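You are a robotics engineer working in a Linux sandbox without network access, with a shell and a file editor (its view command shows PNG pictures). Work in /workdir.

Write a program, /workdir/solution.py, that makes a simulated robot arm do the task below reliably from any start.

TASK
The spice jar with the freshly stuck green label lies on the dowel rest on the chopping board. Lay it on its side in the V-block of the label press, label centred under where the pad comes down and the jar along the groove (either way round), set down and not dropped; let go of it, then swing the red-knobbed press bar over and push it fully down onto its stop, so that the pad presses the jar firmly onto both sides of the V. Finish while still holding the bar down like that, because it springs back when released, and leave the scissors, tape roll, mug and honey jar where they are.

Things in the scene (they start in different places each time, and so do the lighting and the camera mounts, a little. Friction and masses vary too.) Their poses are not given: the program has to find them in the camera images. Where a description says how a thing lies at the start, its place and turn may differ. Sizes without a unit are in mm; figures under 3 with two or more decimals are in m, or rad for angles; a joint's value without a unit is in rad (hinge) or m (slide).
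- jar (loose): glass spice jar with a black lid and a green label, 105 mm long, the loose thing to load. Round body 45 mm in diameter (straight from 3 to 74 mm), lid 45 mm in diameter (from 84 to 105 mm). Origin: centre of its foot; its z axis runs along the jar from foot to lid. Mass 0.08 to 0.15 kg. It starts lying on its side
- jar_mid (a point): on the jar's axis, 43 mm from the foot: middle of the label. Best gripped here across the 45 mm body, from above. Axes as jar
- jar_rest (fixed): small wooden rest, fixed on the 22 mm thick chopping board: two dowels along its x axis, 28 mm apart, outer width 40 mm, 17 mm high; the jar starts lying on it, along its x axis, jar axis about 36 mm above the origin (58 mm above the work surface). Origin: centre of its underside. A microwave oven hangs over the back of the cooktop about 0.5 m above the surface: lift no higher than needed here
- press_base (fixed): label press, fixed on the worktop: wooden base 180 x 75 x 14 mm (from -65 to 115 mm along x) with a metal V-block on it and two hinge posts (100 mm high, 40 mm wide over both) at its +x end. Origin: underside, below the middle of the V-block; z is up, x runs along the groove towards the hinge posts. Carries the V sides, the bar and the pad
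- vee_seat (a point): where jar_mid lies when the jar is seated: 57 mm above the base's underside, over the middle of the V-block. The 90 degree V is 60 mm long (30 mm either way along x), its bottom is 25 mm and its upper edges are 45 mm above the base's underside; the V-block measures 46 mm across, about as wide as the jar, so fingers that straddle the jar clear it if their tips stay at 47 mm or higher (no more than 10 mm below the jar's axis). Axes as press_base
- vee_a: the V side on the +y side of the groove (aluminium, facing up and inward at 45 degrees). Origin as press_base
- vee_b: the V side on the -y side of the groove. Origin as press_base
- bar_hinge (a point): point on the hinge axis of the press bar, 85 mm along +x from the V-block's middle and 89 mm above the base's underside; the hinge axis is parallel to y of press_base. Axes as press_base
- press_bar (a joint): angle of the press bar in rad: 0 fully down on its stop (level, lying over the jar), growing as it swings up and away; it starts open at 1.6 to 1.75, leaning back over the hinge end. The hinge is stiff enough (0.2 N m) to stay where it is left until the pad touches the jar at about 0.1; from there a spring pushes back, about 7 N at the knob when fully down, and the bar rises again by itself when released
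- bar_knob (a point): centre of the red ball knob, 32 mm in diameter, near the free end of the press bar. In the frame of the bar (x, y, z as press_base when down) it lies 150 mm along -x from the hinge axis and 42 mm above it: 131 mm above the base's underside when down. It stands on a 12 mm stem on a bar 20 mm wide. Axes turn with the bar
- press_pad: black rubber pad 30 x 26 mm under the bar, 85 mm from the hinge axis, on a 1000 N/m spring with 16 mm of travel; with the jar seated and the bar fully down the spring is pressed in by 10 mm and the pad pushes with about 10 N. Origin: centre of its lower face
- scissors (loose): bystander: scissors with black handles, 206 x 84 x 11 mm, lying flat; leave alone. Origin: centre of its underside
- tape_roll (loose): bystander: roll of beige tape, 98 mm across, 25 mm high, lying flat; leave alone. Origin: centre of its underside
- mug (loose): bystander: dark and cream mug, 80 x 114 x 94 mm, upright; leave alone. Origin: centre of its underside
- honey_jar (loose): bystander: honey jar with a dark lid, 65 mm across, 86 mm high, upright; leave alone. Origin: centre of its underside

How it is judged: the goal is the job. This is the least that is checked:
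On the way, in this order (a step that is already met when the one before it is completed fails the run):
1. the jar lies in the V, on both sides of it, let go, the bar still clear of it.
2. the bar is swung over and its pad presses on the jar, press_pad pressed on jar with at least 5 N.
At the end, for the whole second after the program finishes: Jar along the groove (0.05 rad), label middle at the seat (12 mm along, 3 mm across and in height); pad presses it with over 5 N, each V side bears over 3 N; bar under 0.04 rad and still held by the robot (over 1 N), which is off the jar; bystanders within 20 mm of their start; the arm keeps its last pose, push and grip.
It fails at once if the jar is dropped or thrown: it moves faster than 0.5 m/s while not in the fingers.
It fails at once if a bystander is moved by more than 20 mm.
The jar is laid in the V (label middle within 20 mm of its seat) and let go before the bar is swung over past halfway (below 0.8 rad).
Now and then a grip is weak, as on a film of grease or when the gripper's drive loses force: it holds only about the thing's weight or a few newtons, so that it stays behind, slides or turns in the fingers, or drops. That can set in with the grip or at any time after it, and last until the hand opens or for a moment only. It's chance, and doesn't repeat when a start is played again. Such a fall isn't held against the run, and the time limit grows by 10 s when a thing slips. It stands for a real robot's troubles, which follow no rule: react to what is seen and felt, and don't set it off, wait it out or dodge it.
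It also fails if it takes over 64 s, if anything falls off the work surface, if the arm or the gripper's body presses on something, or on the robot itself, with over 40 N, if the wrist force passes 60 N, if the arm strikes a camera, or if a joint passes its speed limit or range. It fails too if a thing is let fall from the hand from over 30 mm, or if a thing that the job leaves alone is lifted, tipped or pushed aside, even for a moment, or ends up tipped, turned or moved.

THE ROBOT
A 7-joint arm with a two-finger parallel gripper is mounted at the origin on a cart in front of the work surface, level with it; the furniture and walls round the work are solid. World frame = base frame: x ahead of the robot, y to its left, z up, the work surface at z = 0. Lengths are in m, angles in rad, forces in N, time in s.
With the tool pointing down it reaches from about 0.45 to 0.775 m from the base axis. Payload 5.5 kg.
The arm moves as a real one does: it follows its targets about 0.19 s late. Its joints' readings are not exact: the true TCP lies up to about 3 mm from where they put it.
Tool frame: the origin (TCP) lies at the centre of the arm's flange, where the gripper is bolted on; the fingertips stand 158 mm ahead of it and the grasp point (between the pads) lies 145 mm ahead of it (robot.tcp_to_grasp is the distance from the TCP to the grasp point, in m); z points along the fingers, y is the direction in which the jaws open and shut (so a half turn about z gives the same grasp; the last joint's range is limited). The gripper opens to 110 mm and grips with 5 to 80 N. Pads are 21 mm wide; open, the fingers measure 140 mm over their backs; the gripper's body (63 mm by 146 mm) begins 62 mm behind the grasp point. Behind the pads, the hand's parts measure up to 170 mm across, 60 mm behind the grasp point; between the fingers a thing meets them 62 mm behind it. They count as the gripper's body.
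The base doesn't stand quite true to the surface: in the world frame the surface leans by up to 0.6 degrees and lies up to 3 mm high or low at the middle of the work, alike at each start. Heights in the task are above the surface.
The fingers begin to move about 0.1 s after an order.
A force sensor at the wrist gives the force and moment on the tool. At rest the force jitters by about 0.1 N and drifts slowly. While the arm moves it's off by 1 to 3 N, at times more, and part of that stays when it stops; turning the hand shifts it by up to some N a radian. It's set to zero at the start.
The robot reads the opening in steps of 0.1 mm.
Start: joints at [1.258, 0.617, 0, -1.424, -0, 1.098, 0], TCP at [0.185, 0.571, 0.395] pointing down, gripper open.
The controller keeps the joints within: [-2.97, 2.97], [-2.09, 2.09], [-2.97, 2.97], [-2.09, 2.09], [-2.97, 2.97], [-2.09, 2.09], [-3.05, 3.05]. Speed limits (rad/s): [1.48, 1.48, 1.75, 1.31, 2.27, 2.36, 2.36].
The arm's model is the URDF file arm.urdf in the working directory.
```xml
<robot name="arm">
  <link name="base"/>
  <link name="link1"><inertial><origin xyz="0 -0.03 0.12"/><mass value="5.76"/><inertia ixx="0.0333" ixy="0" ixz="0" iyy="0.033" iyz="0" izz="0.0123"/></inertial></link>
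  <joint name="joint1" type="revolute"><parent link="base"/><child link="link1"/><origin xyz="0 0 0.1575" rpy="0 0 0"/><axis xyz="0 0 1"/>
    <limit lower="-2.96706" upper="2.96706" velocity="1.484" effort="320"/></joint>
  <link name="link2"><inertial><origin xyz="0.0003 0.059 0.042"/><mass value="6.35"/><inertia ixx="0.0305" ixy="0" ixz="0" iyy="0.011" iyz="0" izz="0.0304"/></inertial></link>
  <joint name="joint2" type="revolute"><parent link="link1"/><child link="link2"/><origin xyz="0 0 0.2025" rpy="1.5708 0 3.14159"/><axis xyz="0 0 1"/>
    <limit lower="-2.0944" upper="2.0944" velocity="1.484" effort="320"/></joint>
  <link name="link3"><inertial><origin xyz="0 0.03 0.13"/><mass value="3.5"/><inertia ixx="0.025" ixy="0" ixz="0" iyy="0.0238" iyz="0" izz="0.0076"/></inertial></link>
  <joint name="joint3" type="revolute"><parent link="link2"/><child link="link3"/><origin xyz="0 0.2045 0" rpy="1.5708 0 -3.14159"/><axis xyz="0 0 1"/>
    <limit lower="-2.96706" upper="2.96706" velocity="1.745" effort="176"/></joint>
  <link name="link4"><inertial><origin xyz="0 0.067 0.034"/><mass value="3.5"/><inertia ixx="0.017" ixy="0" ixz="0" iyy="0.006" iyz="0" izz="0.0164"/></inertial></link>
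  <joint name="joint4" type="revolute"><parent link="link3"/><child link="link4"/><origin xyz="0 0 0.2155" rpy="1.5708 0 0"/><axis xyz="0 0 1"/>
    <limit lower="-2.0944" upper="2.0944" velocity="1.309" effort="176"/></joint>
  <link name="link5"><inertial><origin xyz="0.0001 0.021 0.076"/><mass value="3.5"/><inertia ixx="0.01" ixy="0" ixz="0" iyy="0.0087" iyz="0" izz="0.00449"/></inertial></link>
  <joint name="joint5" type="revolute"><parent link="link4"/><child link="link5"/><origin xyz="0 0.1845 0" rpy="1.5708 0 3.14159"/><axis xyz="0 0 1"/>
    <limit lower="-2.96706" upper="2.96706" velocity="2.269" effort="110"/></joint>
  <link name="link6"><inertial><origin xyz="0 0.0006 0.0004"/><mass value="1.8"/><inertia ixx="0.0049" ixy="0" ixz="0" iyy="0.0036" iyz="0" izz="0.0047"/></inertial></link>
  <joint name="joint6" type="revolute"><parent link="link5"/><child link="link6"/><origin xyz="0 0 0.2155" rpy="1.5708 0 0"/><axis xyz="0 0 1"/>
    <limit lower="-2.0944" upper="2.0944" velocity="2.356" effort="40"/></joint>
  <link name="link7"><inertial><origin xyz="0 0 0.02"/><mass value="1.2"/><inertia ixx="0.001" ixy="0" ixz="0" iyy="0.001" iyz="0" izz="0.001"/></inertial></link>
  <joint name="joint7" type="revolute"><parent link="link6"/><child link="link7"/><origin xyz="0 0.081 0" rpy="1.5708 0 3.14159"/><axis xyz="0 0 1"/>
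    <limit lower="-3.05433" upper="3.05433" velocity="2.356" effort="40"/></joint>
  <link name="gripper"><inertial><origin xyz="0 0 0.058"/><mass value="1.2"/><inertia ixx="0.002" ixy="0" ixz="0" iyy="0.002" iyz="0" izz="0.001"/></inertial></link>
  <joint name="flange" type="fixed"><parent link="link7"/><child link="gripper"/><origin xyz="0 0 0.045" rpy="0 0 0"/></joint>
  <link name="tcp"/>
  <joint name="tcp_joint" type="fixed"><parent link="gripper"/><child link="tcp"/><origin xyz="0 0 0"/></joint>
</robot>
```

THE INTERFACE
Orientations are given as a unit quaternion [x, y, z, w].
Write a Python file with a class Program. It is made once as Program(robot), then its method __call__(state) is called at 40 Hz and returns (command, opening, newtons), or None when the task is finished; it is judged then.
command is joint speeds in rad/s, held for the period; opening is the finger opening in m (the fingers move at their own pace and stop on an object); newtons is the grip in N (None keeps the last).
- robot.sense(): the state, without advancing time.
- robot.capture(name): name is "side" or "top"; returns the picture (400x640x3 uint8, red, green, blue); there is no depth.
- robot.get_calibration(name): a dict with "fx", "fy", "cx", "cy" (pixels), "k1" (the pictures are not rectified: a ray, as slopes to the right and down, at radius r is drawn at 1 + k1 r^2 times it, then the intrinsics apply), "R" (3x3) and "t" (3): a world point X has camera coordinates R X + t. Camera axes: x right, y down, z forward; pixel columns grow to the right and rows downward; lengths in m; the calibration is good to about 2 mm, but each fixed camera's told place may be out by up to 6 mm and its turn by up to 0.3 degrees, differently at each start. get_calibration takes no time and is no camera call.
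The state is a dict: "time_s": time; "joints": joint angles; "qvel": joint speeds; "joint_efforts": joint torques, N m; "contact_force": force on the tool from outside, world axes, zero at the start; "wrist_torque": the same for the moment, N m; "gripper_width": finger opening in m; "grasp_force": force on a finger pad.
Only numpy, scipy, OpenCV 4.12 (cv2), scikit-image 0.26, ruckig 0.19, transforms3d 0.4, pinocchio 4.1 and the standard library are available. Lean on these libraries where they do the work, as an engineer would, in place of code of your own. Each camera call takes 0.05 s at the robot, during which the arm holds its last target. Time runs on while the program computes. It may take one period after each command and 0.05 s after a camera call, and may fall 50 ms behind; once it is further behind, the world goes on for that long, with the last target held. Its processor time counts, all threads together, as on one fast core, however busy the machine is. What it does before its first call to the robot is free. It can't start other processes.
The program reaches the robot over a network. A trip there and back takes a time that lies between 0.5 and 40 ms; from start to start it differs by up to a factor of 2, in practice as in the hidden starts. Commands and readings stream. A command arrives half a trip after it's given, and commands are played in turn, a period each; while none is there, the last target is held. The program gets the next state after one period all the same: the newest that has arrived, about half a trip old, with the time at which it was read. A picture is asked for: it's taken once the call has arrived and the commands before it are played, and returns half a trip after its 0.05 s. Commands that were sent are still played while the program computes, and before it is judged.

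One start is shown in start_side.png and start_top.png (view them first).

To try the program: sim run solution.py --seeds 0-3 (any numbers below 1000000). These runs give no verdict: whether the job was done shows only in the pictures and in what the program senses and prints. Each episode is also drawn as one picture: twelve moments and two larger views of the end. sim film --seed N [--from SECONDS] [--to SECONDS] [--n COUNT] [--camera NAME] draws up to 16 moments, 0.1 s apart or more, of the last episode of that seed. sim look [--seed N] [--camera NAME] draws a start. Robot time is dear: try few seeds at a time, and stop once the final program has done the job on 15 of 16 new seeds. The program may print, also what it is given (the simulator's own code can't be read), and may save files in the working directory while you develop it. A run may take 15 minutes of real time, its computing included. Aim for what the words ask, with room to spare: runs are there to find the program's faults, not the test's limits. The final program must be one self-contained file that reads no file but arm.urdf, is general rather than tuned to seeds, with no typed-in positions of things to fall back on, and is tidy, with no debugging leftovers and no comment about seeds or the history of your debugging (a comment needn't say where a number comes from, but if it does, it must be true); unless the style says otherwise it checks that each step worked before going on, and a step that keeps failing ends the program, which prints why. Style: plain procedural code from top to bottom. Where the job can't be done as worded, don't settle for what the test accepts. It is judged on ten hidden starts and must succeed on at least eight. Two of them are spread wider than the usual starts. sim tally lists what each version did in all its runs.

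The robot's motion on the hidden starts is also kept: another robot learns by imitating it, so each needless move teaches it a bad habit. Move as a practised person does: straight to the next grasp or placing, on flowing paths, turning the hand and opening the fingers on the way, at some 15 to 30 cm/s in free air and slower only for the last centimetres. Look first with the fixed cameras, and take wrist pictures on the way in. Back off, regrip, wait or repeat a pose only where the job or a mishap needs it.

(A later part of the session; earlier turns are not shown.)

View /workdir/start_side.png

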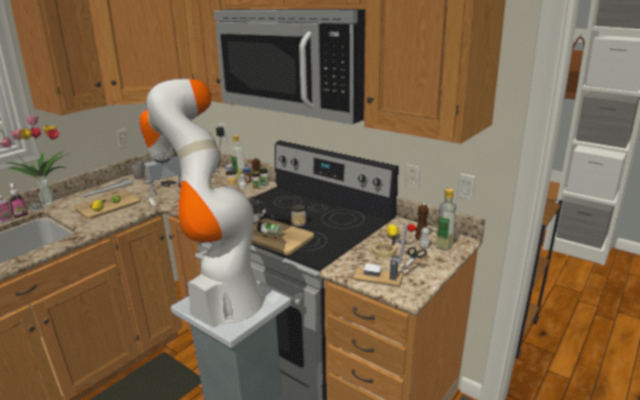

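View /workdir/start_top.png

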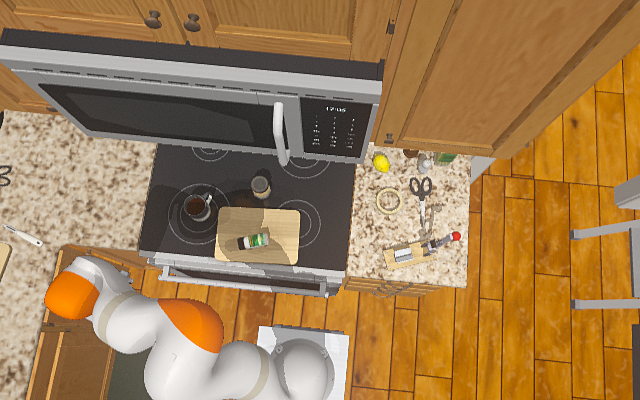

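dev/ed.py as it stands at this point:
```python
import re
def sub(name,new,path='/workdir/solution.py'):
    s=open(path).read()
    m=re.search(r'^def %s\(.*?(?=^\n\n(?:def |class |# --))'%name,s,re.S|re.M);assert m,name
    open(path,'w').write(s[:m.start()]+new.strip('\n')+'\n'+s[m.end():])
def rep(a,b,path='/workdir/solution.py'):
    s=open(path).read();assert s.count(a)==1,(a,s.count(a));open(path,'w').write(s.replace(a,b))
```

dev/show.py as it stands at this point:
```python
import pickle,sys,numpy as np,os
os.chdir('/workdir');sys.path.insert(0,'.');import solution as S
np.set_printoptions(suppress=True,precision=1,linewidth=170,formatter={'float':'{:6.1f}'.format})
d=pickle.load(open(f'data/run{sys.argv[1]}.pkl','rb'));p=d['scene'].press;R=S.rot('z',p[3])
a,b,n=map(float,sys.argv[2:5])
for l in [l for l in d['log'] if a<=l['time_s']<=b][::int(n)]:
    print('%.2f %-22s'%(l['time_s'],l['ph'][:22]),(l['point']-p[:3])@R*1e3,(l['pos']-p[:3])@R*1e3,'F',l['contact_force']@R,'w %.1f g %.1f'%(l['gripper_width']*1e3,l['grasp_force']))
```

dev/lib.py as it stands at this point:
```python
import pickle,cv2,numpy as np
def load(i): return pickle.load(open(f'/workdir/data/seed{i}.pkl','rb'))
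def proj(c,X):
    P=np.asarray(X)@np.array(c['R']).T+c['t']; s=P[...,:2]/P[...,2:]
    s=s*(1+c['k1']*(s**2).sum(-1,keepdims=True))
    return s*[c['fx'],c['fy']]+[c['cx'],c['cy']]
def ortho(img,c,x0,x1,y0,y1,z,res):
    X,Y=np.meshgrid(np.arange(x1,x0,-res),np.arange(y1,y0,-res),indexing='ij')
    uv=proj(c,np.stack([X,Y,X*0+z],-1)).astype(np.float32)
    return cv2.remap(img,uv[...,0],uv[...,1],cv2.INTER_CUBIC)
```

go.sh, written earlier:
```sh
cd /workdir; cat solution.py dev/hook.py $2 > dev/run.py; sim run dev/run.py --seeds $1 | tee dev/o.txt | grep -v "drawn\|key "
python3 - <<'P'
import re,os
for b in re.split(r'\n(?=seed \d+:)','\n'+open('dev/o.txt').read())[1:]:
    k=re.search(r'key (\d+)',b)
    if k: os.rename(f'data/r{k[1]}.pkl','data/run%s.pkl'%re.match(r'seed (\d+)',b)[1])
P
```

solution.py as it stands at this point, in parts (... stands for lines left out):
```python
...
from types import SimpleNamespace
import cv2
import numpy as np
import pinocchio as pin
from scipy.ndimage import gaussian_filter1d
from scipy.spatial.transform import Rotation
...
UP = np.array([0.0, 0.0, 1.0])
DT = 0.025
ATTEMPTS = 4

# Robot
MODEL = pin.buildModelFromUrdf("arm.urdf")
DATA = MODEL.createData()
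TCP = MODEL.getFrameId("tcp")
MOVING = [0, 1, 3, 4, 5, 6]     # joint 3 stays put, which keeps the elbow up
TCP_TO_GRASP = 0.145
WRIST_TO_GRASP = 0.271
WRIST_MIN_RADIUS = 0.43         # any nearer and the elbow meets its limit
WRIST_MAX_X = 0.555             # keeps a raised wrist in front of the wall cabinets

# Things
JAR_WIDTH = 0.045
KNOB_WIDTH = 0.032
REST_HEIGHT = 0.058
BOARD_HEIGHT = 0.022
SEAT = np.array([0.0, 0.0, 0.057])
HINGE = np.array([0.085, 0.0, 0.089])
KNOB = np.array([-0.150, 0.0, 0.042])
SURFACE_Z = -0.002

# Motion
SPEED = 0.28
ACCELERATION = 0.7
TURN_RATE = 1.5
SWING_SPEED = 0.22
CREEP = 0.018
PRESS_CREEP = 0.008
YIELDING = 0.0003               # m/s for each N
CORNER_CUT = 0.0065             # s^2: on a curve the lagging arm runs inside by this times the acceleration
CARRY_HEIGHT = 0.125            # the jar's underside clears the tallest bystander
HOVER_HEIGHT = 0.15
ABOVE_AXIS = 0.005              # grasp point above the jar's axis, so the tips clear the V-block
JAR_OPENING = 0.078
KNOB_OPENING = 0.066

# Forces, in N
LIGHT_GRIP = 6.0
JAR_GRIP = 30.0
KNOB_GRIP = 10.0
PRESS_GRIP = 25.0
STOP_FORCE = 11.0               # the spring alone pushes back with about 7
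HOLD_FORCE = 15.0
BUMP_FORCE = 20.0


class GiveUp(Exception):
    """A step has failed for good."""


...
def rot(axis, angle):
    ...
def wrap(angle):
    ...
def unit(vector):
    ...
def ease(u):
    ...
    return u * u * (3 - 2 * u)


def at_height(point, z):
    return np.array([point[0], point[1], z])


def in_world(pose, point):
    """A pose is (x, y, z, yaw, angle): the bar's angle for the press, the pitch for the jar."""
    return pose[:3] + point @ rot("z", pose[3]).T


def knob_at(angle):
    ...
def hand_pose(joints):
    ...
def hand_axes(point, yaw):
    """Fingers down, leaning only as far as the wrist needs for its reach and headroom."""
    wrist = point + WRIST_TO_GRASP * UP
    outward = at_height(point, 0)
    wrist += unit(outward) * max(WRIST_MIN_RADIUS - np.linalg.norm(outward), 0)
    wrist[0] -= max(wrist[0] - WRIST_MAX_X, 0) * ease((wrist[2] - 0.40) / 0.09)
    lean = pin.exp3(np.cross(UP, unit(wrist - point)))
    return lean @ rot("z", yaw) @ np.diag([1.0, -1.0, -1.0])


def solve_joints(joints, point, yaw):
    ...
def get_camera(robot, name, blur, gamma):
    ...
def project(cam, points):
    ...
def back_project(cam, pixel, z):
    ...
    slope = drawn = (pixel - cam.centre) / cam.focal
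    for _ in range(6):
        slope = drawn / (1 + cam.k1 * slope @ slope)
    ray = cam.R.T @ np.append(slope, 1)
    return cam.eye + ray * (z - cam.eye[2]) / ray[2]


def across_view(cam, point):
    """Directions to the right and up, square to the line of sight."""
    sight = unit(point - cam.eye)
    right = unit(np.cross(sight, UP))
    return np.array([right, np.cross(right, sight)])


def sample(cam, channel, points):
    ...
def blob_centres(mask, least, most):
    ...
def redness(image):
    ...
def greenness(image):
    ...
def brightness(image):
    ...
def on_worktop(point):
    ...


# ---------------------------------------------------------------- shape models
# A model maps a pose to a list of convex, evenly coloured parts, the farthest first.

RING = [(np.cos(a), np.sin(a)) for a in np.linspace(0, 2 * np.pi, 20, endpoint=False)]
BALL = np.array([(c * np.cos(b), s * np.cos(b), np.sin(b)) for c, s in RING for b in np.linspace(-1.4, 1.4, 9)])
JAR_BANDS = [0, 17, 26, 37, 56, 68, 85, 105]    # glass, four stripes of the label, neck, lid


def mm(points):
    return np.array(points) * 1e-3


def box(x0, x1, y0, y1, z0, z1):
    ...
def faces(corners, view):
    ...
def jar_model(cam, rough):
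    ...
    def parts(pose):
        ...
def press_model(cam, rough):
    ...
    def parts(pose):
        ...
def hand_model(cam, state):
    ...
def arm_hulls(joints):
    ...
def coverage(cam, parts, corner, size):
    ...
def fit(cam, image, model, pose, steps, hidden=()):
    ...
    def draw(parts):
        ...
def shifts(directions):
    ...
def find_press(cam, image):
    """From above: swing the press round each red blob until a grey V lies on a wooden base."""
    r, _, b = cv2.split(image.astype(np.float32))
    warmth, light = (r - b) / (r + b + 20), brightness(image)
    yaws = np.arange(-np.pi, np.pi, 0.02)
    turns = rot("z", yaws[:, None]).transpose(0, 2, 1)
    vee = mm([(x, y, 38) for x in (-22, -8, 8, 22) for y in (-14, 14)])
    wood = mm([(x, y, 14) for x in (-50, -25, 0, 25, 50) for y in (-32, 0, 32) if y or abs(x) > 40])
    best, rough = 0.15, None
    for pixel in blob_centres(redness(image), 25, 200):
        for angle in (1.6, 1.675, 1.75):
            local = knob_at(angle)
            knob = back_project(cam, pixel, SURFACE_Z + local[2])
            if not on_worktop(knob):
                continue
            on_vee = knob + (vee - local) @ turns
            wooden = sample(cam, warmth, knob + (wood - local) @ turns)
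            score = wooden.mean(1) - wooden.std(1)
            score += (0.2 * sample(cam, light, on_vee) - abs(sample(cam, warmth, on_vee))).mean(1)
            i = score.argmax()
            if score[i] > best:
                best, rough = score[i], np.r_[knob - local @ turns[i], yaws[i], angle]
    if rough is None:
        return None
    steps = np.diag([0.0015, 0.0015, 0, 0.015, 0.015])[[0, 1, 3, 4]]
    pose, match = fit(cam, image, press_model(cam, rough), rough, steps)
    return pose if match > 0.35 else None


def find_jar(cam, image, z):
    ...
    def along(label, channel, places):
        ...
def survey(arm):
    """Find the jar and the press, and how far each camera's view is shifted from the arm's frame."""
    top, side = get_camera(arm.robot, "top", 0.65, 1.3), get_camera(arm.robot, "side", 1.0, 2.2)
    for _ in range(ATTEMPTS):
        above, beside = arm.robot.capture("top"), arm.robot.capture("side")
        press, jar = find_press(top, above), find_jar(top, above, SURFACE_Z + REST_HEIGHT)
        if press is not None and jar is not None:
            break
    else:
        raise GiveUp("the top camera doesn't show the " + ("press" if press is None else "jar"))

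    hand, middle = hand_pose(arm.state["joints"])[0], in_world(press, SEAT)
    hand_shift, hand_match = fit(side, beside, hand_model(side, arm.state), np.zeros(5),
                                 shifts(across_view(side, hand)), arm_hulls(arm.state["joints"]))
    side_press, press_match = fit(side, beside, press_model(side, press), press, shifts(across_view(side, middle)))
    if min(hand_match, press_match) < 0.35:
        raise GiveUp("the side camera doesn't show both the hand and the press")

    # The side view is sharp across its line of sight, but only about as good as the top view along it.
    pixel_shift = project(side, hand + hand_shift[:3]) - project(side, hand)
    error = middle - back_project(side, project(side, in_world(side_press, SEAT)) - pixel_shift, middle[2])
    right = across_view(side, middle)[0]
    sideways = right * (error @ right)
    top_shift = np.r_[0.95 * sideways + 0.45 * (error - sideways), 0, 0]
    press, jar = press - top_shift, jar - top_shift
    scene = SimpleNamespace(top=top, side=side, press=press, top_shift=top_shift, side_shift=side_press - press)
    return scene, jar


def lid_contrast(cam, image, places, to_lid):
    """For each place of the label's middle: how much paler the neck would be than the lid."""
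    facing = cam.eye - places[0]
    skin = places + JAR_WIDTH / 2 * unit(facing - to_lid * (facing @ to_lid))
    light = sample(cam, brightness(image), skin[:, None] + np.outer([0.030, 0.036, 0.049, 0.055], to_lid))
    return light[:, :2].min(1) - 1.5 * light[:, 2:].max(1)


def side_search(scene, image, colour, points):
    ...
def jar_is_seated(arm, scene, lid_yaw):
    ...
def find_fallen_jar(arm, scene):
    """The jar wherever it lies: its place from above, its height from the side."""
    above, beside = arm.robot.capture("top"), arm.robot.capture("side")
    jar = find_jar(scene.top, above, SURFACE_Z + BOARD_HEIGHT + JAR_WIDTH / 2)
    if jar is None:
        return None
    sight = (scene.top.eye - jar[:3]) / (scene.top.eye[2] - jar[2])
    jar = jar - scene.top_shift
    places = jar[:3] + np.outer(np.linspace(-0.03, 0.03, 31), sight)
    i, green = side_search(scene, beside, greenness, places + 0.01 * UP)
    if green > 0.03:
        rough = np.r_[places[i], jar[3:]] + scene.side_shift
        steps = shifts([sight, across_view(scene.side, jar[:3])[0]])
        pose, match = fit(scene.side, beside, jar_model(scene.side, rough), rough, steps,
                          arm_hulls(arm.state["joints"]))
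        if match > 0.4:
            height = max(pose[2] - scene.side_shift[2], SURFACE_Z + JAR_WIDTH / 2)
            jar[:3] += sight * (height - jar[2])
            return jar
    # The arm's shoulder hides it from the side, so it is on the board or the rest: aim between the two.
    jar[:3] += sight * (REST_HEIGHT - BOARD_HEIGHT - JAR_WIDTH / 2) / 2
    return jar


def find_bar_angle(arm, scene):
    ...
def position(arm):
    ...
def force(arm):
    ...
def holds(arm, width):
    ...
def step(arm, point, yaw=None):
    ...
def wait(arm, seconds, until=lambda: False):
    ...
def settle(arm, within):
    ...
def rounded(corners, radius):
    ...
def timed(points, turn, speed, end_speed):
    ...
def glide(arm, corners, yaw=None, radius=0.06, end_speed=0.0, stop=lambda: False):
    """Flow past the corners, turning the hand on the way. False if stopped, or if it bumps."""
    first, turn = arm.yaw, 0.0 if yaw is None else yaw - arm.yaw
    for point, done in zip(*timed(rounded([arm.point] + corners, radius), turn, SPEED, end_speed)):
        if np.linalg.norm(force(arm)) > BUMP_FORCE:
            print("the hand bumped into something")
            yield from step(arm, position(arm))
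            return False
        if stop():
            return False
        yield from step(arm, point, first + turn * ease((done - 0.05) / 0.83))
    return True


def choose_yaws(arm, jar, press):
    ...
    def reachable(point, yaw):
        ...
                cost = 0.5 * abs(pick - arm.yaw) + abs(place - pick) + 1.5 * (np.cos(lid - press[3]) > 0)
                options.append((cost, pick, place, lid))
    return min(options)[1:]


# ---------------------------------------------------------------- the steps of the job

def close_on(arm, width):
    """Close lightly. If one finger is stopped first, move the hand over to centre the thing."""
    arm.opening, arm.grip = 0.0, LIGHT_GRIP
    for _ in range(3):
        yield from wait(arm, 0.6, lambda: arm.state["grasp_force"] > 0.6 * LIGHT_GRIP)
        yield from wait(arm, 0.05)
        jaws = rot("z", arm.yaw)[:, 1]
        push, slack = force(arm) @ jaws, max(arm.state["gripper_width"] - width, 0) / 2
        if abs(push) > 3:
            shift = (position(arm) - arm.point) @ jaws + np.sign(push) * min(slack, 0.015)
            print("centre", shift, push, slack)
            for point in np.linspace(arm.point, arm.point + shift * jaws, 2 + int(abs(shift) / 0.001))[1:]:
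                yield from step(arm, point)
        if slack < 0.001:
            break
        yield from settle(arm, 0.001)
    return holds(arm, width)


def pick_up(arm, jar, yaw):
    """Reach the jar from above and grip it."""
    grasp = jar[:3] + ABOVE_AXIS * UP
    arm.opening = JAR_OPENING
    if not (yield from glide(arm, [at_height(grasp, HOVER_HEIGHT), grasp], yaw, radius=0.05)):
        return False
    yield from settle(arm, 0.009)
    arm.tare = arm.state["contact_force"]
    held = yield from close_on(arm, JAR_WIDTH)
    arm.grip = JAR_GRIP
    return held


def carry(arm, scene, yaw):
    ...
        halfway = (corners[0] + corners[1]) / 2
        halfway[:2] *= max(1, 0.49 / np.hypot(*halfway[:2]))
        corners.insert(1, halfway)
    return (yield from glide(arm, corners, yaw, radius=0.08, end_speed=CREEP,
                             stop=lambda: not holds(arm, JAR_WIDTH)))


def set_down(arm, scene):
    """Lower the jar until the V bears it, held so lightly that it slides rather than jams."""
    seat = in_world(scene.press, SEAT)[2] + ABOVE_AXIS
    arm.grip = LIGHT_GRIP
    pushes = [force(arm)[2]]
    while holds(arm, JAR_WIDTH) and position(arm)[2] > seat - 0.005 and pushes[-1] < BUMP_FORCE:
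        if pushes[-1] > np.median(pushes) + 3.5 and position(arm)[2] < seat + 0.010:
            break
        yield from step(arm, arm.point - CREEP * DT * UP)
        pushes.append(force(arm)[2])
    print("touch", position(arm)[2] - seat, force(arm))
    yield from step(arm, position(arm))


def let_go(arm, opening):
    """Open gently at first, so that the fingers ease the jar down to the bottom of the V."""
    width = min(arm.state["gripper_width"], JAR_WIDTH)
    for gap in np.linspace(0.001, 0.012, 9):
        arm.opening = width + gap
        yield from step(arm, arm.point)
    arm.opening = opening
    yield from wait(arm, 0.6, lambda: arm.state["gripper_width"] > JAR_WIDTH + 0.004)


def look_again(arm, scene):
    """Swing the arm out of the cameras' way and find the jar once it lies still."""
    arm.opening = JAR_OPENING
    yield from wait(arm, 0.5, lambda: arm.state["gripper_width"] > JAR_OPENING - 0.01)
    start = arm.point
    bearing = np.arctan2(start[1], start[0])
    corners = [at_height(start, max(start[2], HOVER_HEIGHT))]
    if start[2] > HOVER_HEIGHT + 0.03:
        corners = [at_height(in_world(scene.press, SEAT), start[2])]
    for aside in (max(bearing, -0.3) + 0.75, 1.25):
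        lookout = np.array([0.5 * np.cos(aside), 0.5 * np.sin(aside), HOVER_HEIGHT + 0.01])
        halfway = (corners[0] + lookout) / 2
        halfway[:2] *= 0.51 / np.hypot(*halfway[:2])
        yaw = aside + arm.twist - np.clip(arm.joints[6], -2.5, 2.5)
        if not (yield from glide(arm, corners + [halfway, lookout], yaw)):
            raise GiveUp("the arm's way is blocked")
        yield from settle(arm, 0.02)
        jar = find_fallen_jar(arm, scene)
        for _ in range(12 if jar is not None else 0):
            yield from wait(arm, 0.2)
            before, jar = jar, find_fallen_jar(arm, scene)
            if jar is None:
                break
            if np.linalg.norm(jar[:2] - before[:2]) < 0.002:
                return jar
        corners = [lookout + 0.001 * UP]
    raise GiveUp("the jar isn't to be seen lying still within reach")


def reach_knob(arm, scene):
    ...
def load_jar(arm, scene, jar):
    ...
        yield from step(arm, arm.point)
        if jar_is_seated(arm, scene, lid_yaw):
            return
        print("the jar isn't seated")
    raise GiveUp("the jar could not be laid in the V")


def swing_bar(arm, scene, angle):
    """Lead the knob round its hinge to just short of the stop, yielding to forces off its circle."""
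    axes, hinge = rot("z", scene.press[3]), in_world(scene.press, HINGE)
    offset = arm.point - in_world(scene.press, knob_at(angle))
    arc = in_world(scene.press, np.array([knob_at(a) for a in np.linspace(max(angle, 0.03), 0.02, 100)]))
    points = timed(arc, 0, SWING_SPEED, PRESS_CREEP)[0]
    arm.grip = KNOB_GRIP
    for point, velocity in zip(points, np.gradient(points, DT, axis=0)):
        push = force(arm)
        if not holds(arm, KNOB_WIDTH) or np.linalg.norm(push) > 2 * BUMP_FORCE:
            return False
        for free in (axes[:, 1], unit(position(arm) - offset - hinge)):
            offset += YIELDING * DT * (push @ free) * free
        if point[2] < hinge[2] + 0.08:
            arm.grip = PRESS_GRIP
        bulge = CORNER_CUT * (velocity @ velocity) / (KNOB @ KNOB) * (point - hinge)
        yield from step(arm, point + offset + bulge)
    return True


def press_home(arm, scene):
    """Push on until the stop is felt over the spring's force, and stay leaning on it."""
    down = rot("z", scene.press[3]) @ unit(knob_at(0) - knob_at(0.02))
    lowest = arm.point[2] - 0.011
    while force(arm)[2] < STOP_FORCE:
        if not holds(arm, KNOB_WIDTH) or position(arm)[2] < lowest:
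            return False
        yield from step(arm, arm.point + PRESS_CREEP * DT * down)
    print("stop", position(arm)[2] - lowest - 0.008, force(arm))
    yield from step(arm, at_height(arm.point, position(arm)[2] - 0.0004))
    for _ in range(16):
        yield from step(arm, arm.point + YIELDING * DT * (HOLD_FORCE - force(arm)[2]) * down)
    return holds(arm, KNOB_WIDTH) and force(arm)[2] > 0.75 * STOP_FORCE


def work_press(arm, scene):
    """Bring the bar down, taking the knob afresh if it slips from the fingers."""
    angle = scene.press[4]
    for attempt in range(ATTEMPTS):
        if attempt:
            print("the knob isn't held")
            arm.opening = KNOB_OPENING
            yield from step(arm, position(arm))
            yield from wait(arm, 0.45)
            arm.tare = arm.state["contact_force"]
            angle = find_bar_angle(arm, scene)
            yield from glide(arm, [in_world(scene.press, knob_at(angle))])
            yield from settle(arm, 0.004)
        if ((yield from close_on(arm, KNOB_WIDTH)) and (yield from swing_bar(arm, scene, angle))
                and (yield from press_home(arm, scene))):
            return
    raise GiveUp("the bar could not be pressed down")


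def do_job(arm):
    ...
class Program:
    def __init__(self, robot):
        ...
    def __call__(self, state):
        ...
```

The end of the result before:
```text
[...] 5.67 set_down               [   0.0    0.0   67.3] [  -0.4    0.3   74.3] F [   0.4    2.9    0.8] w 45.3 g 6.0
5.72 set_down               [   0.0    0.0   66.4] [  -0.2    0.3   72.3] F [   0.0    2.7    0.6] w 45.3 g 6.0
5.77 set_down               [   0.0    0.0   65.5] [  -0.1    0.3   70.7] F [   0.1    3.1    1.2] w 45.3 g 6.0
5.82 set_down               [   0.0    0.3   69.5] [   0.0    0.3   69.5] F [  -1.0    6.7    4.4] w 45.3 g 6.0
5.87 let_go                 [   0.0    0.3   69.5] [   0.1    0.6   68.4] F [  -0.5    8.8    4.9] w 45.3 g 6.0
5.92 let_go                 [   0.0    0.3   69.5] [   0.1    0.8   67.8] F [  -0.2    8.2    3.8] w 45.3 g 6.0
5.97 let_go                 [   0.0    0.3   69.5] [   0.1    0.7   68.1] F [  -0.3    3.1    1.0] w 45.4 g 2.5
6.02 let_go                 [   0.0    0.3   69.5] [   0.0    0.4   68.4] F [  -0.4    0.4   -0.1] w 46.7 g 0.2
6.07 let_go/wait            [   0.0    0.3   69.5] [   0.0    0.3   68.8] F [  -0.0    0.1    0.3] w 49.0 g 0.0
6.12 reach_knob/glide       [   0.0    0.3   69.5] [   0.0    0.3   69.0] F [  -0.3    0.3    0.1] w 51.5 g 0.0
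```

```bash
cd /workdir; cat > dev/e2.py <<'E'
from ed import *
sub('set_down','''
def set_down(arm, scene):
    """Lower the jar into the V; if it meets one side first, follow that side down to the other.

    It is held so lightly that it slides in the fingers rather than jams.
    """
    seat, across = in_world(scene.press, SEAT)[2] + ABOVE_AXIS, rot("z", scene.press[3])[:, 1]
    arm.grip = LIGHT_GRIP
    in_air, downhill = [force(arm)], 0
    for _ in range(100):
        push, height = force(arm) - np.median(in_air, axis=0), position(arm)[2] - seat
        if not holds(arm, JAR_WIDTH) or height < -0.005 or push[2] > BUMP_FORCE:
            break
        if not downhill and push[2] > 1.5 and abs(push @ across) > max(2.0, 0.3 * push[2]):
            downhill, arm.point = np.sign(push @ across), at_height(arm.point, position(arm)[2])
        elif push[2] > 3.5 and downhill * (push @ across) < 0.3 * push[2] and height < 0.010:
            break
        elif not downhill:
            in_air.append(force(arm))
        yield from step(arm, arm.point + CREEP * DT * (downhill * across - UP))
    print("touch", round(1e3*(position(arm)[2] - seat),1), round(1e3*(position(arm)-scene.press[:3])@across,1), push.round(1))
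    yield from step(arm, position(arm))
''')
sub('close_on','''
def close_on(arm, width):
    """Close lightly. If one finger is stopped first, move the hand over to centre the thing."""
    arm.opening, arm.grip = 0.0, LIGHT_GRIP
    yield from wait(arm, 0.7, lambda: arm.state["grasp_force"] > 0.6 * LIGHT_GRIP)
    yield from step(arm, at_height(arm.point, position(arm)[2]))
    yield from step(arm, arm.point)
    jaws = rot("z", arm.yaw)[:, 1]
    push, slack = force(arm) @ jaws, np.clip((arm.state["gripper_width"] - width) / 2, 0, 0.015)
    if abs(push) > 5:
        shift = (position(arm) - arm.point) @ jaws + np.sign(push) * slack
        print("centre", round(1e3*shift,1))
        for point in np.linspace(arm.point, arm.point + shift * jaws, 2 + int(abs(shift) / 0.001))[1:]:
            yield from step(arm, point)
        yield from wait(arm, 0.4, lambda: arm.state["gripper_width"] < width + 0.002)
    return holds(arm, width)
''')
rep('''        if np.linalg.norm(force(arm)) > BUMP_FORCE:
''','''        push = force(arm)
        if np.linalg.norm(push) > (BUMP_FORCE if push @ (point - arm.point) < 0 else 2 * BUMP_FORCE):
''')
rep("BUMP_FORCE = 20.0","BUMP_FORCE = 18.0")
rep("yield from settle(arm, 0.009)","yield from settle(arm, 0.007)")
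sub('press_home','''
def press_home(arm, scene):
    """Push on until the stop is felt over the spring's force, and stay leaning on it.

    Until then the grip is moderate, so that the knob would slide before the force got large.
    """
    down = rot("z", scene.press[3]) @ unit(knob_at(0) - knob_at(0.02))
    lowest = arm.point[2] - 0.015
    while force(arm)[2] < STOP_FORCE:
        if not holds(arm, KNOB_WIDTH) or position(arm)[2] < lowest:
            return False
        yield from step(arm, arm.point + PRESS_CREEP * DT * down)
    print("stop", round(1e3*(position(arm)[2] - lowest - 0.012),1), force(arm).round(1))
    arm.grip = HOLD_GRIP
    yield from step(arm, at_height(arm.point, position(arm)[2] - HOLD_FORCE / ARM_STIFFNESS))
    for _ in range(3):
        yield from wait(arm, 0.3)
        if force(arm)[2] > STOP_FORCE or not holds(arm, KNOB_WIDTH):
            return holds(arm, KNOB_WIDTH)
        yield from step(arm, arm.point + (HOLD_FORCE - force(arm)[2]) / ARM_STIFFNESS * down)
    return False
''')
rep("PRESS_GRIP = 25.0\n","PRESS_GRIP = 15.0\nHOLD_GRIP = 40.0\n")
rep("STOP_FORCE = 11.0 ","STOP_FORCE = 10.0 ")
rep("WRIST_TO_GRASP = 0.271\n","WRIST_TO_GRASP = 0.271\nARM_STIFFNESS = 20000.0         # N/m, roughly\n")
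rep("def swing_bar(arm, scene, angle):","def swing_bar(arm, scene, angle, short_of_stop):")
rep("np.linspace(max(angle, 0.03), 0.02, 100)","np.linspace(angle, min(short_of_stop, angle - 0.005), 100)")
rep('''        if ((yield from close_on(arm, KNOB_WIDTH)) and (yield from swing_bar(arm, scene, angle))
                and (yield from press_home(arm, scene))):
            return
''','''        if not (yield from close_on(arm, KNOB_WIDTH)):
            continue
        if (yield from swing_bar(arm, scene, angle, 0.06 if attempt else 0.02)) and (yield from press_home(arm, scene)):
            return
''')
rep("JAR_BANDS = [0,","JAR_BANDS = [3,")
rep("SURFACE_Z = -0.002\n","")
rep('''def in_world(''','''def surface_z(point):
    """Height of the work surface, which leans a little in the arm's frame."""
    return -0.0015 + 0.008 * point[1]


def in_world(''')
rep('''def across_view(''','''def slide_to(cam, pose, z):
    """Move a pose along the line of sight to height z."""
    return np.r_[cam.eye + (pose[:3] - cam.eye) * (z - cam.eye[2]) / (pose[2] - cam.eye[2]), pose[3:]]


def across_view(''')
rep("SURFACE_Z + local[2]","local[2]")
rep('''    pose, match = fit(cam, image, press_model(cam, rough), rough, steps)
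''','''    rough = slide_to(cam, rough, surface_z(rough))
    pose, match = fit(cam, image, press_model(cam, rough), rough, steps)
''')
rep("find_jar(top, above, SURFACE_Z + REST_HEIGHT)","find_jar(top, above, REST_HEIGHT)")
rep("    press, jar = press - top_shift, jar - top_shift\n","    press, jar = press - top_shift, slide_to(top, jar, surface_z(jar) + REST_HEIGHT) - top_shift\n")
rep("0.45 * (error","0.55 * (error")
rep("SURFACE_Z + BOARD_HEIGHT","BOARD_HEIGHT")
rep("SURFACE_Z + JAR_WIDTH","surface_z(jar) + JAR_WIDTH")
E
cd dev; python3 e2.py; cat > drop.py <<'E'

_Q=Program
class Program(_Q):
    """dev only: opens the fingers for a moment part way through the carry"""
    def __call__(s,st):
        o=super().__call__(st);L=_REC['log'][-1]
        if o is None: return o
        if not hasattr(s,'t0') and L['ph'].startswith('carry'):
            frac=[.03,.15,.35,.55,.75,.25][int(abs(_REC['jar'][0])*1e5)%6]
            s.c0=getattr(s,'c0',st['time_s'])
            if st['time_s']-s.c0>.2+frac*2: s.t0=st['time_s'];print('INJECT',frac,L['pos'].round(3))
        if hasattr(s,'t0') and st['time_s']<s.t0+.15: return o[0],.052,o[2]
        return o
E
cd ..; bash dev/go.sh 0,1,4,11; python3 dev/show.py 4 0 30 2 | grep "set_down\|let_go\|press_home\|HOLD" | head -60
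```

```text
seed 0: ran (13.88 s, 0.08 s of it while the program computed)
  peaks (forces smoothed over 0.04 s; joint_speed as a share of its limit): {'wrist_N': 30.8, 'joint_speed': 0.4}
  printed:
    press [ 0.4252 -0.2565 -0.0036 -1.6637  1.6313] jar [0.5023 0.3327 0.0592 0.9901 0.    ] shift [ 0.0061 -0.0006]
    touch 0.4 3.1 [-1.6 -0.5  4.6]
    jar in the V: +1.8 mm along, +0.3 mm up 0.19583338 0.7215639786798476
    centre 1.7
    stop 0.4 [ 3.9 -4.9 13.1]
    done: holding the bar on its stop with 21 N
    end force [ 1.1 -9.1 19.6] t 11.5
seed 1: ran (13.35 s, 0.15 s of it while the program computed)
  peaks (forces smoothed over 0.04 s; joint_speed as a share of its limit): {'wrist_N': 27.86, 'joint_speed': 0.57}
  printed:
    press [ 0.4842 -0.2358 -0.0033 -1.2029  1.714 ] jar [0.4496 0.1121 0.0575 1.3763 0.    ] shift [-0.0033  0.0102]
    touch 1.9 2.3 [-8.4 -4.2  6.8]
    jar in the V: -0.4 mm along, +0.7 mm up 0.3849418 0.864486562969561
    centre 1.2
    stop 1.4 [ 5.8 -4.6 12.6]
    done: holding the bar on its stop with 18 N
    end force [ 4.9 -8.3 16.2] t 10.975
seed 4: ran (13.99 s)
  peaks (forces smoothed over 0.04 s; joint_speed as a share of its limit): {'wrist_N': 26.62, 'joint_speed': 0.47}
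  printed:
    press [ 0.4625 -0.2615 -0.0035 -1.6366  1.7535] jar [0.5233 0.1668 0.0579 0.935  0.    ] shift [-0.0044  0.0055]
    touch 0.3 4.6 [-8.2  0.4  6.5]
    jar in the V: -0.9 mm along, +1.2 mm up 0.16488203 0.7097660009026769
    centre 3.7
    stop 0.5 [ 4.6 -4.4 10.2]
    done: holding the bar on its stop with 19 N
    end force [ 1.2 -7.9 17.7] t 11.6
seed 11: stopped at 9.73 s: the arm or the gripper's body pressed on something with over 40 N (arm wrist2 on microwave_c18) (9.73 s, 0.09 s of it while the program computed)
  peaks (forces smoothed over 0.04 s; joint_speed as a share of its limit): {'wrist_N': 7.86, 'joint_speed': 0.37}
  printed:
    press [ 0.5517 -0.2381 -0.0034 -1.6494  1.6161] jar [0.4658 0.2294 0.0584 1.2527 0.    ] shift [-0.0062  0.0022]
    touch 3.1 4.4 [-4.3  0.2  3.8]
    jar in the V: +0.4 mm along, +3.5 mm up 0.08872545 0.8096832346361682
    the jar isn't seated
4 run
5.79 set_down               [   0.0    0.0   69.1] [  -1.0    0.1   80.1] F [   0.4    0.1   -1.5] w 44.9 g 30.0
5.84 set_down               [   0.0    0.0   68.2] [  -0.7    0.0   76.5] F [   0.2   -0.5   -2.1] w 45.3 g 6.0
5.89 set_down               [   0.0    0.0   67.3] [  -0.4   -0.1   74.0] F [   0.5   -0.1   -2.0] w 45.3 g 6.0
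5.94 set_down               [   0.0    0.0   66.4] [  -0.3   -0.1   72.1] F [   0.2    0.1   -1.7] w 45.3 g 6.0
5.99 set_down               [   0.0    0.0   65.5] [  -0.1   -0.0   70.6] F [   0.3    0.2   -1.2] w 45.3 g 6.0
6.04 set_down               [   0.0    0.0   64.6] [  -0.1   -0.1   69.3] F [   0.0    0.4   -1.5] w 45.3 g 6.0
6.09 set_down               [   0.0    0.0   63.7] [  -0.1   -0.1   68.2] F [  -0.2    0.3   -1.4] w 45.3 g 6.0
6.14 set_down               [   0.0    0.5   66.8] [  -0.0    0.0   67.2] F [  -0.3    2.9    3.3] w 45.3 g 6.0
6.19 set_down               [   0.0    1.4   65.9] [   0.1    0.4   66.4] F [   0.2    5.1    5.3] w 45.3 g 6.0
6.24 set_down               [   0.0    2.3   65.0] [   0.1    0.6   65.8] F [   0.4    6.3    4.4] w 45.3 g 6.0
6.29 set_down               [   0.0    3.2   64.1] [   0.1    0.7   65.8] F [  -0.1    3.1    3.3] w 45.3 g 6.0
6.34 set_down               [   0.0    4.1   63.2] [   0.1    0.9   65.7] F [   0.1    1.2    1.0] w 45.3 g 6.0
6.39 set_down               [   0.0    5.0   62.3] [   0.0    1.3   65.4] F [   0.2    0.6   -0.2] w 45.3 g 6.0
6.44 set_down               [   0.0    5.9   61.4] [   0.0    2.0   64.9] F [   0.1    0.0   -1.1] w 45.3 g 6.0
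6.49 set_down               [   0.0    6.8   60.5] [   0.0    2.7   64.2] F [  -0.1    0.1   -1.0] w 45.3 g 6.0
6.54 set_down               [   0.0    7.7   59.6] [   0.0    3.5   63.5] F [  -0.2    0.5   -1.1] w 45.3 g 6.0
6.59 set_down               [   0.0    8.6   58.7] [   0.0    4.4   62.7] F [  -0.1   -0.3   -1.1] w 45.3 g 6.0
6.64 let_go                 [   0.0    4.6   62.3] [  -0.0    4.8   61.9] F [   0.3   -8.1    5.1] w 45.3 g 6.0
6.69 let_go                 [   0.0    4.6   62.3] [  -0.0    5.5   61.0] F [   0.5   -7.0    4.3] w 45.3 g 6.0
6.74 let_go                 [   0.0    4.6   62.3] [  -0.0    5.7   60.8] F [   0.1   -5.0    2.2] w 45.3 g 6.0
6.79 let_go                 [   0.0    4.6   62.3] [   0.0    5.6   61.1] F [   0.1   -0.3   -0.4] w 45.6 g 0.3
6.84 let_go                 [   0.0    4.6   62.3] [   0.0    5.4   61.5] F [  -0.2    0.2   -0.0] w 47.3 g 0.0
10.72 press_home             [ -64.7    2.6  133.1] [ -61.1    3.1  142.7] F [   0.6    4.9    0.6] w 31.3 g 15.0
10.78 press_home             [ -64.8    2.6  132.7] [ -62.3    3.1  139.5] F [   2.1    6.1    1.3] w 31.3 g 15.0
10.82 press_home             [ -64.9    2.6  132.3] [ -63.0    3.1  137.3] F [   2.9    6.2    1.9] w 31.3 g 15.0
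10.88 press_home             [ -65.1    2.6  132.0] [ -63.6    3.1  135.8] F [   3.3    5.6    2.9] w 31.3 g 15.0
10.93 press_home             [ -65.2    2.6  131.6] [ -63.9    3.1  134.7] F [   3.6    5.7    3.2] w 31.3 g 15.0
10.97 press_home             [ -65.3    2.6  131.2] [ -64.2    3.2  133.9] F [   3.5    5.8    3.8] w 31.3 g 15.0
11.03 press_home             [ -65.4    2.6  130.8] [ -64.4    3.2  133.3] F [   3.7    5.4    4.2] w 31.3 g 15.0
11.07 press_home             [ -65.5    2.6  130.4] [ -64.5    3.2  132.8] F [   3.7    5.3    4.6] w 31.3 g 15.0
11.12 press_home             [ -65.6    2.6  130.0] [ -64.7    3.2  132.3] F [   4.1    5.3    4.8] w 31.3 g 15.0
11.18 press_home             [ -65.7    2.6  129.6] [ -64.8    3.2  131.8] F [   4.1    5.3    4.9] w 31.3 g 15.0
11.22 press_home             [ -65.8    2.6  129.3] [ -64.9    3.2  131.4] F [   4.1    4.9    5.4] w 31.3 g 15.0
11.28 press_home             [ -65.9    2.6  130.3] [ -65.0    3.2  131.0] F [   4.6    4.3   10.1] w 31.3 g 15.0
11.32 press_home/wait        [ -65.9    2.6  130.3] [ -65.1    3.2  130.8] F [   4.8    0.9   22.5] w 30.8 g 40.0
11.38 press_home/wait        [ -65.9    2.6  130.3] [ -65.1    3.2  130.7] F [   5.2   -1.1   28.8] w 30.8 g 40.0
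11.43 press_home/wait        [ -65.9    2.6  130.3] [ -65.1    3.2  130.7] F [   6.4   -0.6   25.4] w 30.8 g 40.0
11.47 press_home/wait        [ -65.9    2.6  130.3] [ -65.1    3.2  130.8] F [   6.9   -0.0   22.7] w 30.8 g 40.0
11.53 press_home/wait        [ -65.9    2.6  130.3] [ -65.2    3.2  130.8] F [   7.4    0.2   20.8] w 30.8 g 40.0
11.57 press_home/wait        [ -65.9    2.6  130.3] [ -65.1    3.2  130.8] F [   7.9    0.3   19.6] w 30.8 g 40.0
11.62 HOLD                   [ -65.9    2.6  130.3] [ -65.1    3.2  130.9] F [   8.0    0.7   19.0] w 30.8 g 40.0
11.68 HOLD                   [ -65.9    2.6  130.3] [ -65.2    3.2  130.8] F [   8.3    0.8   18.5] w 30.8 g 40.0
11.72 HOLD                   [ -65.9    2.6  130.3] [ -65.1    3.2  130.9] F [   8.2    1.0   18.1] w 30.8 g 40.0
11.78 HOLD                   [ -65.9    2.6  130.3] [ -65.2    3.2  130.9] F [   8.3    0.9   17.8] w 30.8 g 40.0
11.82 HOLD                   [ -65.9    2.6  130.3] [ -65.1    3.2  130.9] F [   8.3    0.9   17.9] w 30.8 g 40.0
11.88 HOLD                   [ -65.9    2.6  130.3] [ -65.1    3.2  130.9] F [   8.5    1.0   17.7] w 30.8 g 40.0
11.93 HOLD                   [ -65.9    2.6  130.3] [ -65.1    3.2  130.9] F [   8.4    1.0   17.9] w 30.8 g 40.0
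11.97 HOLD                   [ -65.9    2.6  130.3] [ -65.1    3.2  130.9] F [   8.4    1.2   17.6] w 30.8 g 40.0
12.03 HOLD                   [ -65.9    2.6  130.3] [ -65.1    3.2  130.9] F [   8.4    1.0   17.5] w 30.8 g 40.0
12.07 HOLD                   [ -65.9    2.6  130.3] [ -65.1    3.2  130.9] F [   8.4    1.0   17.8] w 30.8 g 40.0
12.12 HOLD                   [ -65.9    2.6  130.3] [ -65.1    3.2  130.9] F [   8.3    1.0   17.6] w 30.8 g 40.0
12.18 HOLD                   [ -65.9    2.6  130.3] [ -65.2    3.2  130.9] F [   8.3    1.1   17.8] w 30.8 g 40.0
12.22 HOLD                   [ -65.9    2.6  130.3] [ -65.2    3.2  130.9] F [   8.4    1.0   17.6] w 30.8 g 40.0
12.28 HOLD                   [ -65.9    2.6  130.3] [ -65.1    3.2  130.9] F [   8.4    1.1   17.7] w 30.8 g 40.0
12.32 HOLD                   [ -65.9    2.6  130.3] [ -65.1    3.2  130.9] F [   8.4    1.1   17.7] w 30.8 g 40.0
12.38 HOLD                   [ -65.9    2.6  130.3] [ -65.1    3.2  130.9] F [   8.5    1.0   17.6] w 30.8 g 40.0
12.43 HOLD                   [ -65.9    2.6  130.3] [ -65.2    3.2  130.9] F [   8.3    1.0   17.6] w 30.8 g 40.0
12.47 HOLD                   [ -65.9    2.6  130.3] [ -65.1    3.2  130.9] F [   8.4    1.1   17.8] w 30.8 g 40.0
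12.53 HOLD                   [ -65.9    2.6  130.3] [ -65.1    3.2  130.9] F [   8.4    1.1   17.7] w 30.8 g 40.0
12.57 HOLD                   [ -65.9    2.6  130.3] [ -65.1    3.2  130.9] F [   8.3    1.3   17.8] w 30.8 g 40.0
```

```bash
cd /workdir; cat > dev/e3.py <<'E'
from ed import *
rep("WRIST_MAX_X = 0.555             # keeps a raised wrist in front of the wall cabinets\n","WRIST_MAX_X = (0.545, 0.48)     # keeps a raised wrist in front of the wall cabinet and of the microwave\n")
rep('''    wrist[0] -= max(wrist[0] - WRIST_MAX_X, 0) * ease((wrist[2] - 0.40) / 0.09)
''','''    most_x = np.interp(ease((wrist[1] + 0.33) / 0.14), (0, 1), WRIST_MAX_X)
    wrist[0] -= max(wrist[0] - most_x, 0) * ease((wrist[2] - 0.40) / 0.09)
''')
rep("HOVER_HEIGHT = 0.15","HOVER_HEIGHT = 0.135")
rep("    return light[:, :2].min(1) - 1.5 * light[:, 2:].max(1)\n","    neck, lid = light[:, :2].min(1), light[:, 2:].max(1)\n    return (neck - lid) / (neck + lid + 0.1)\n")
rep('''    if start[2] > HOVER_HEIGHT + 0.03:
        corners = [at_height(in_world(scene.press, SEAT), start[2])]
''','''    if start[2] > HOVER_HEIGHT + 0.05:      # at the knob: back off the bar first
        corners = list(in_world(scene.press, np.array([[0.04, 0, start[2]], [-0.05, 0, HOVER_HEIGHT]])))
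''')
rep("halfway = (corners[0] + lookout) / 2","halfway = (corners[-1] + lookout) / 2")
rep("HOVER_HEIGHT + 0.01]","HOVER_HEIGHT]")
rep("return -0.0015 + 0.008 * point[1]","return -0.0013 + 0.007 * point[1]")
E
cd dev; python3 e3.py; cd ..; cat > dev/empty.py <<'E'
import sys,os;os.chdir('/workdir');sys.path[:0]=['.','dev'];from lib import load;import solution as S,numpy as np
from types import SimpleNamespace as N
for i in range(14):
    d=load(i);r=N(capture=lambda n:d[n][0],get_calibration=lambda n:d[n+'_cal']);a=N(robot=r,state=d['state'])
    sc,j=S.survey(a);print(S.jar_is_seated(a,sc,sc.press[3]+np.pi))
E
python3 dev/empty.py | paste - -;  bash dev/go.sh 11,5,6,7,8 dev/drop.py
```

```text
jar in the V: -8.5 mm along, -8.1 mm up 0.4353187 0.7180394327931274	False
jar in the V: -4.6 mm along, -5.6 mm up 0.4029263 0.6508877172746668	True
jar in the V: +49.0 mm along, -5.4 mm up 0.15013596 0.6411319282105348	False
jar in the V: +16.8 mm along, -3.4 mm up 0.08738193 0.6593461462334609	False
jar in the V: -8.6 mm along, -6.0 mm up 0.4055247 0.666583486163312	False
jar in the V: +35.0 mm along, -3.5 mm up 0.02694447 0.757482703272	False
jar in the V: +13.6 mm along, -1.4 mm up 0.12933938 0.7906391197154187	False
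jar in the V: +13.1 mm along, -2.3 mm up 0.094053835 0.8458583959303899	False
jar in the V: +16.5 mm along, -4.0 mm up 0.46089637 0.8175506631474201	False
jar in the V: -7.7 mm along, -3.0 mm up 0.3504499 0.7992062721555534	True
jar in the V: +32.6 mm along, -3.8 mm up 0.12507264 0.7056443369114568	False
jar in the V: +9.0 mm along, -2.2 mm up 0.30399993 0.7021002332979294	False
jar in the V: +4.6 mm along, -6.2 mm up 0.43155086 0.7379546147872866	True
jar in the V: +48.2 mm along, -6.3 mm up 0.10825822 0.7392093769102548	False
seed 11: ran (19.01 s, 0.07 s of it while the program computed)
  peaks (forces smoothed over 0.04 s; joint_speed as a share of its limit): {'wrist_N': 25.08, 'joint_speed': 0.6}
  printed:
    press [ 0.5512 -0.2384 -0.003  -1.6494  1.6158] jar [0.4655 0.2291 0.0583 1.2527 0.    ] shift [-0.0059  0.0025]
    INJECT 0.03 [0.465 0.229 0.066]
    the jar didn't reach the V
    touch 8.3 4.7 [-6.7  0.7  7.3]
    jar in the V: -1.2 mm along, +3.2 mm up 0.2569906 0.7789416972609524
    centre 1.2
    stop -0.7 [ 3.5 -0.2 14.1]
    done: holding the bar on its stop with 17 N
    end force [ 1.4 -3.3 16.1] t 16.625
seed 5: ran (19.52 s, 0.23 s of it while the program computed)
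  peaks (forces smoothed over 0.04 s; joint_speed as a share of its limit): {'wrist_N': 29.78, 'joint_speed': 0.51}
  printed:
    press [ 0.4252 -0.2964 -0.0034 -1.5345  1.6935] jar [0.4277 0.2385 0.0584 0.8042 0.    ] shift [-0.0023  0.0036]
    INJECT 0.75 [ 0.479 -0.035  0.125]
    the jar didn't reach the V
    touch 2.6 0.4 [ 1.5  0.9 13.1]
    jar in the V: -1.1 mm along, +1.4 mm up 0.47124937 0.8569822096787009
    centre 0.4
    stop 1.4 [ 4.2 -5.6 11.8]
    done: holding the bar on its stop with 20 N
    end force [ 1.7 -9.8 17.6] t 17.125
seed 6: ran (18.96 s, 0.11 s of it while the program computed)
  peaks (forces smoothed over 0.04 s; joint_speed as a share of its limit): {'wrist_N': 30.65, 'joint_speed': 0.5}
  printed:
    press [ 0.4784 -0.3018 -0.0034 -1.4808  1.6792] jar [0.474  0.1214 0.0575 1.8264 0.    ] shift [ 0.0027 -0.0036]
    INJECT 0.03 [0.474 0.121 0.064]
    the jar didn't reach the V
    touch 7.0 0.2 [ 1.2 -0.3  4.2]
    jar in the V: +1.3 mm along, +2.0 mm up 0.45280832 0.7508336331274039
    centre -0.7
    stop 1.2 [ 4.6 -4.7 15.7]
    done: holding the bar on its stop with 18 N
    end force [ 3.8 -8.9 15. ] t 16.5583
seed 7: ran (19.89 s, 0.18 s of it while the program computed)
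  peaks (forces smoothed over 0.04 s; joint_speed as a share of its limit): {'wrist_N': 34.41, 'joint_speed': 0.44}
  printed:
    press [ 0.4676 -0.302  -0.0034 -1.5619  1.6262] jar [0.4649 0.2068 0.0582 1.1115 0.    ] shift [0.0022 0.0008]
    INJECT 0.15 [0.465 0.206 0.086]
    the jar didn't reach the V
    touch -2.7 -4.0 [8.9 1.1 6.3]
    jar in the V: -2.5 mm along, +0.8 mm up 0.3860903 0.779551118165809
    centre -3.2
    stop 2.3 [ 2.7 -7.1 17.4]
    done: holding the bar on its stop with 20 N
    end force [  0.9 -11.7  17.6] t 17.4917
seed 8: ran (19.37 s, 0.29 s of it while the program computed)
  peaks (forces smoothed over 0.04 s; joint_speed as a share of its limit): {'wrist_N': 31.78, 'joint_speed': 0.66}
  printed:
    press [ 0.4447 -0.2045 -0.0028 -1.28    1.6336] jar [0.4684 0.2206 0.0583 0.829  0.    ] shift [-0.0006  0.0019]
    INJECT 0.75 [ 0.476 -0.056  0.125]
    the jar didn't reach the V
    touch 7.6 3.4 [-3.1 -1.3  4.2]
    jar in the V: -2.1 mm along, +0.7 mm up 0.42298424 0.8959606559816338
    centre 0.8
    stop 0.6 [ 5.9 -3.3 13.7]
    done: holding the bar on its stop with 21 N
    end force [ 4.5 -7.9 19. ] t 16.9917
5 run
```

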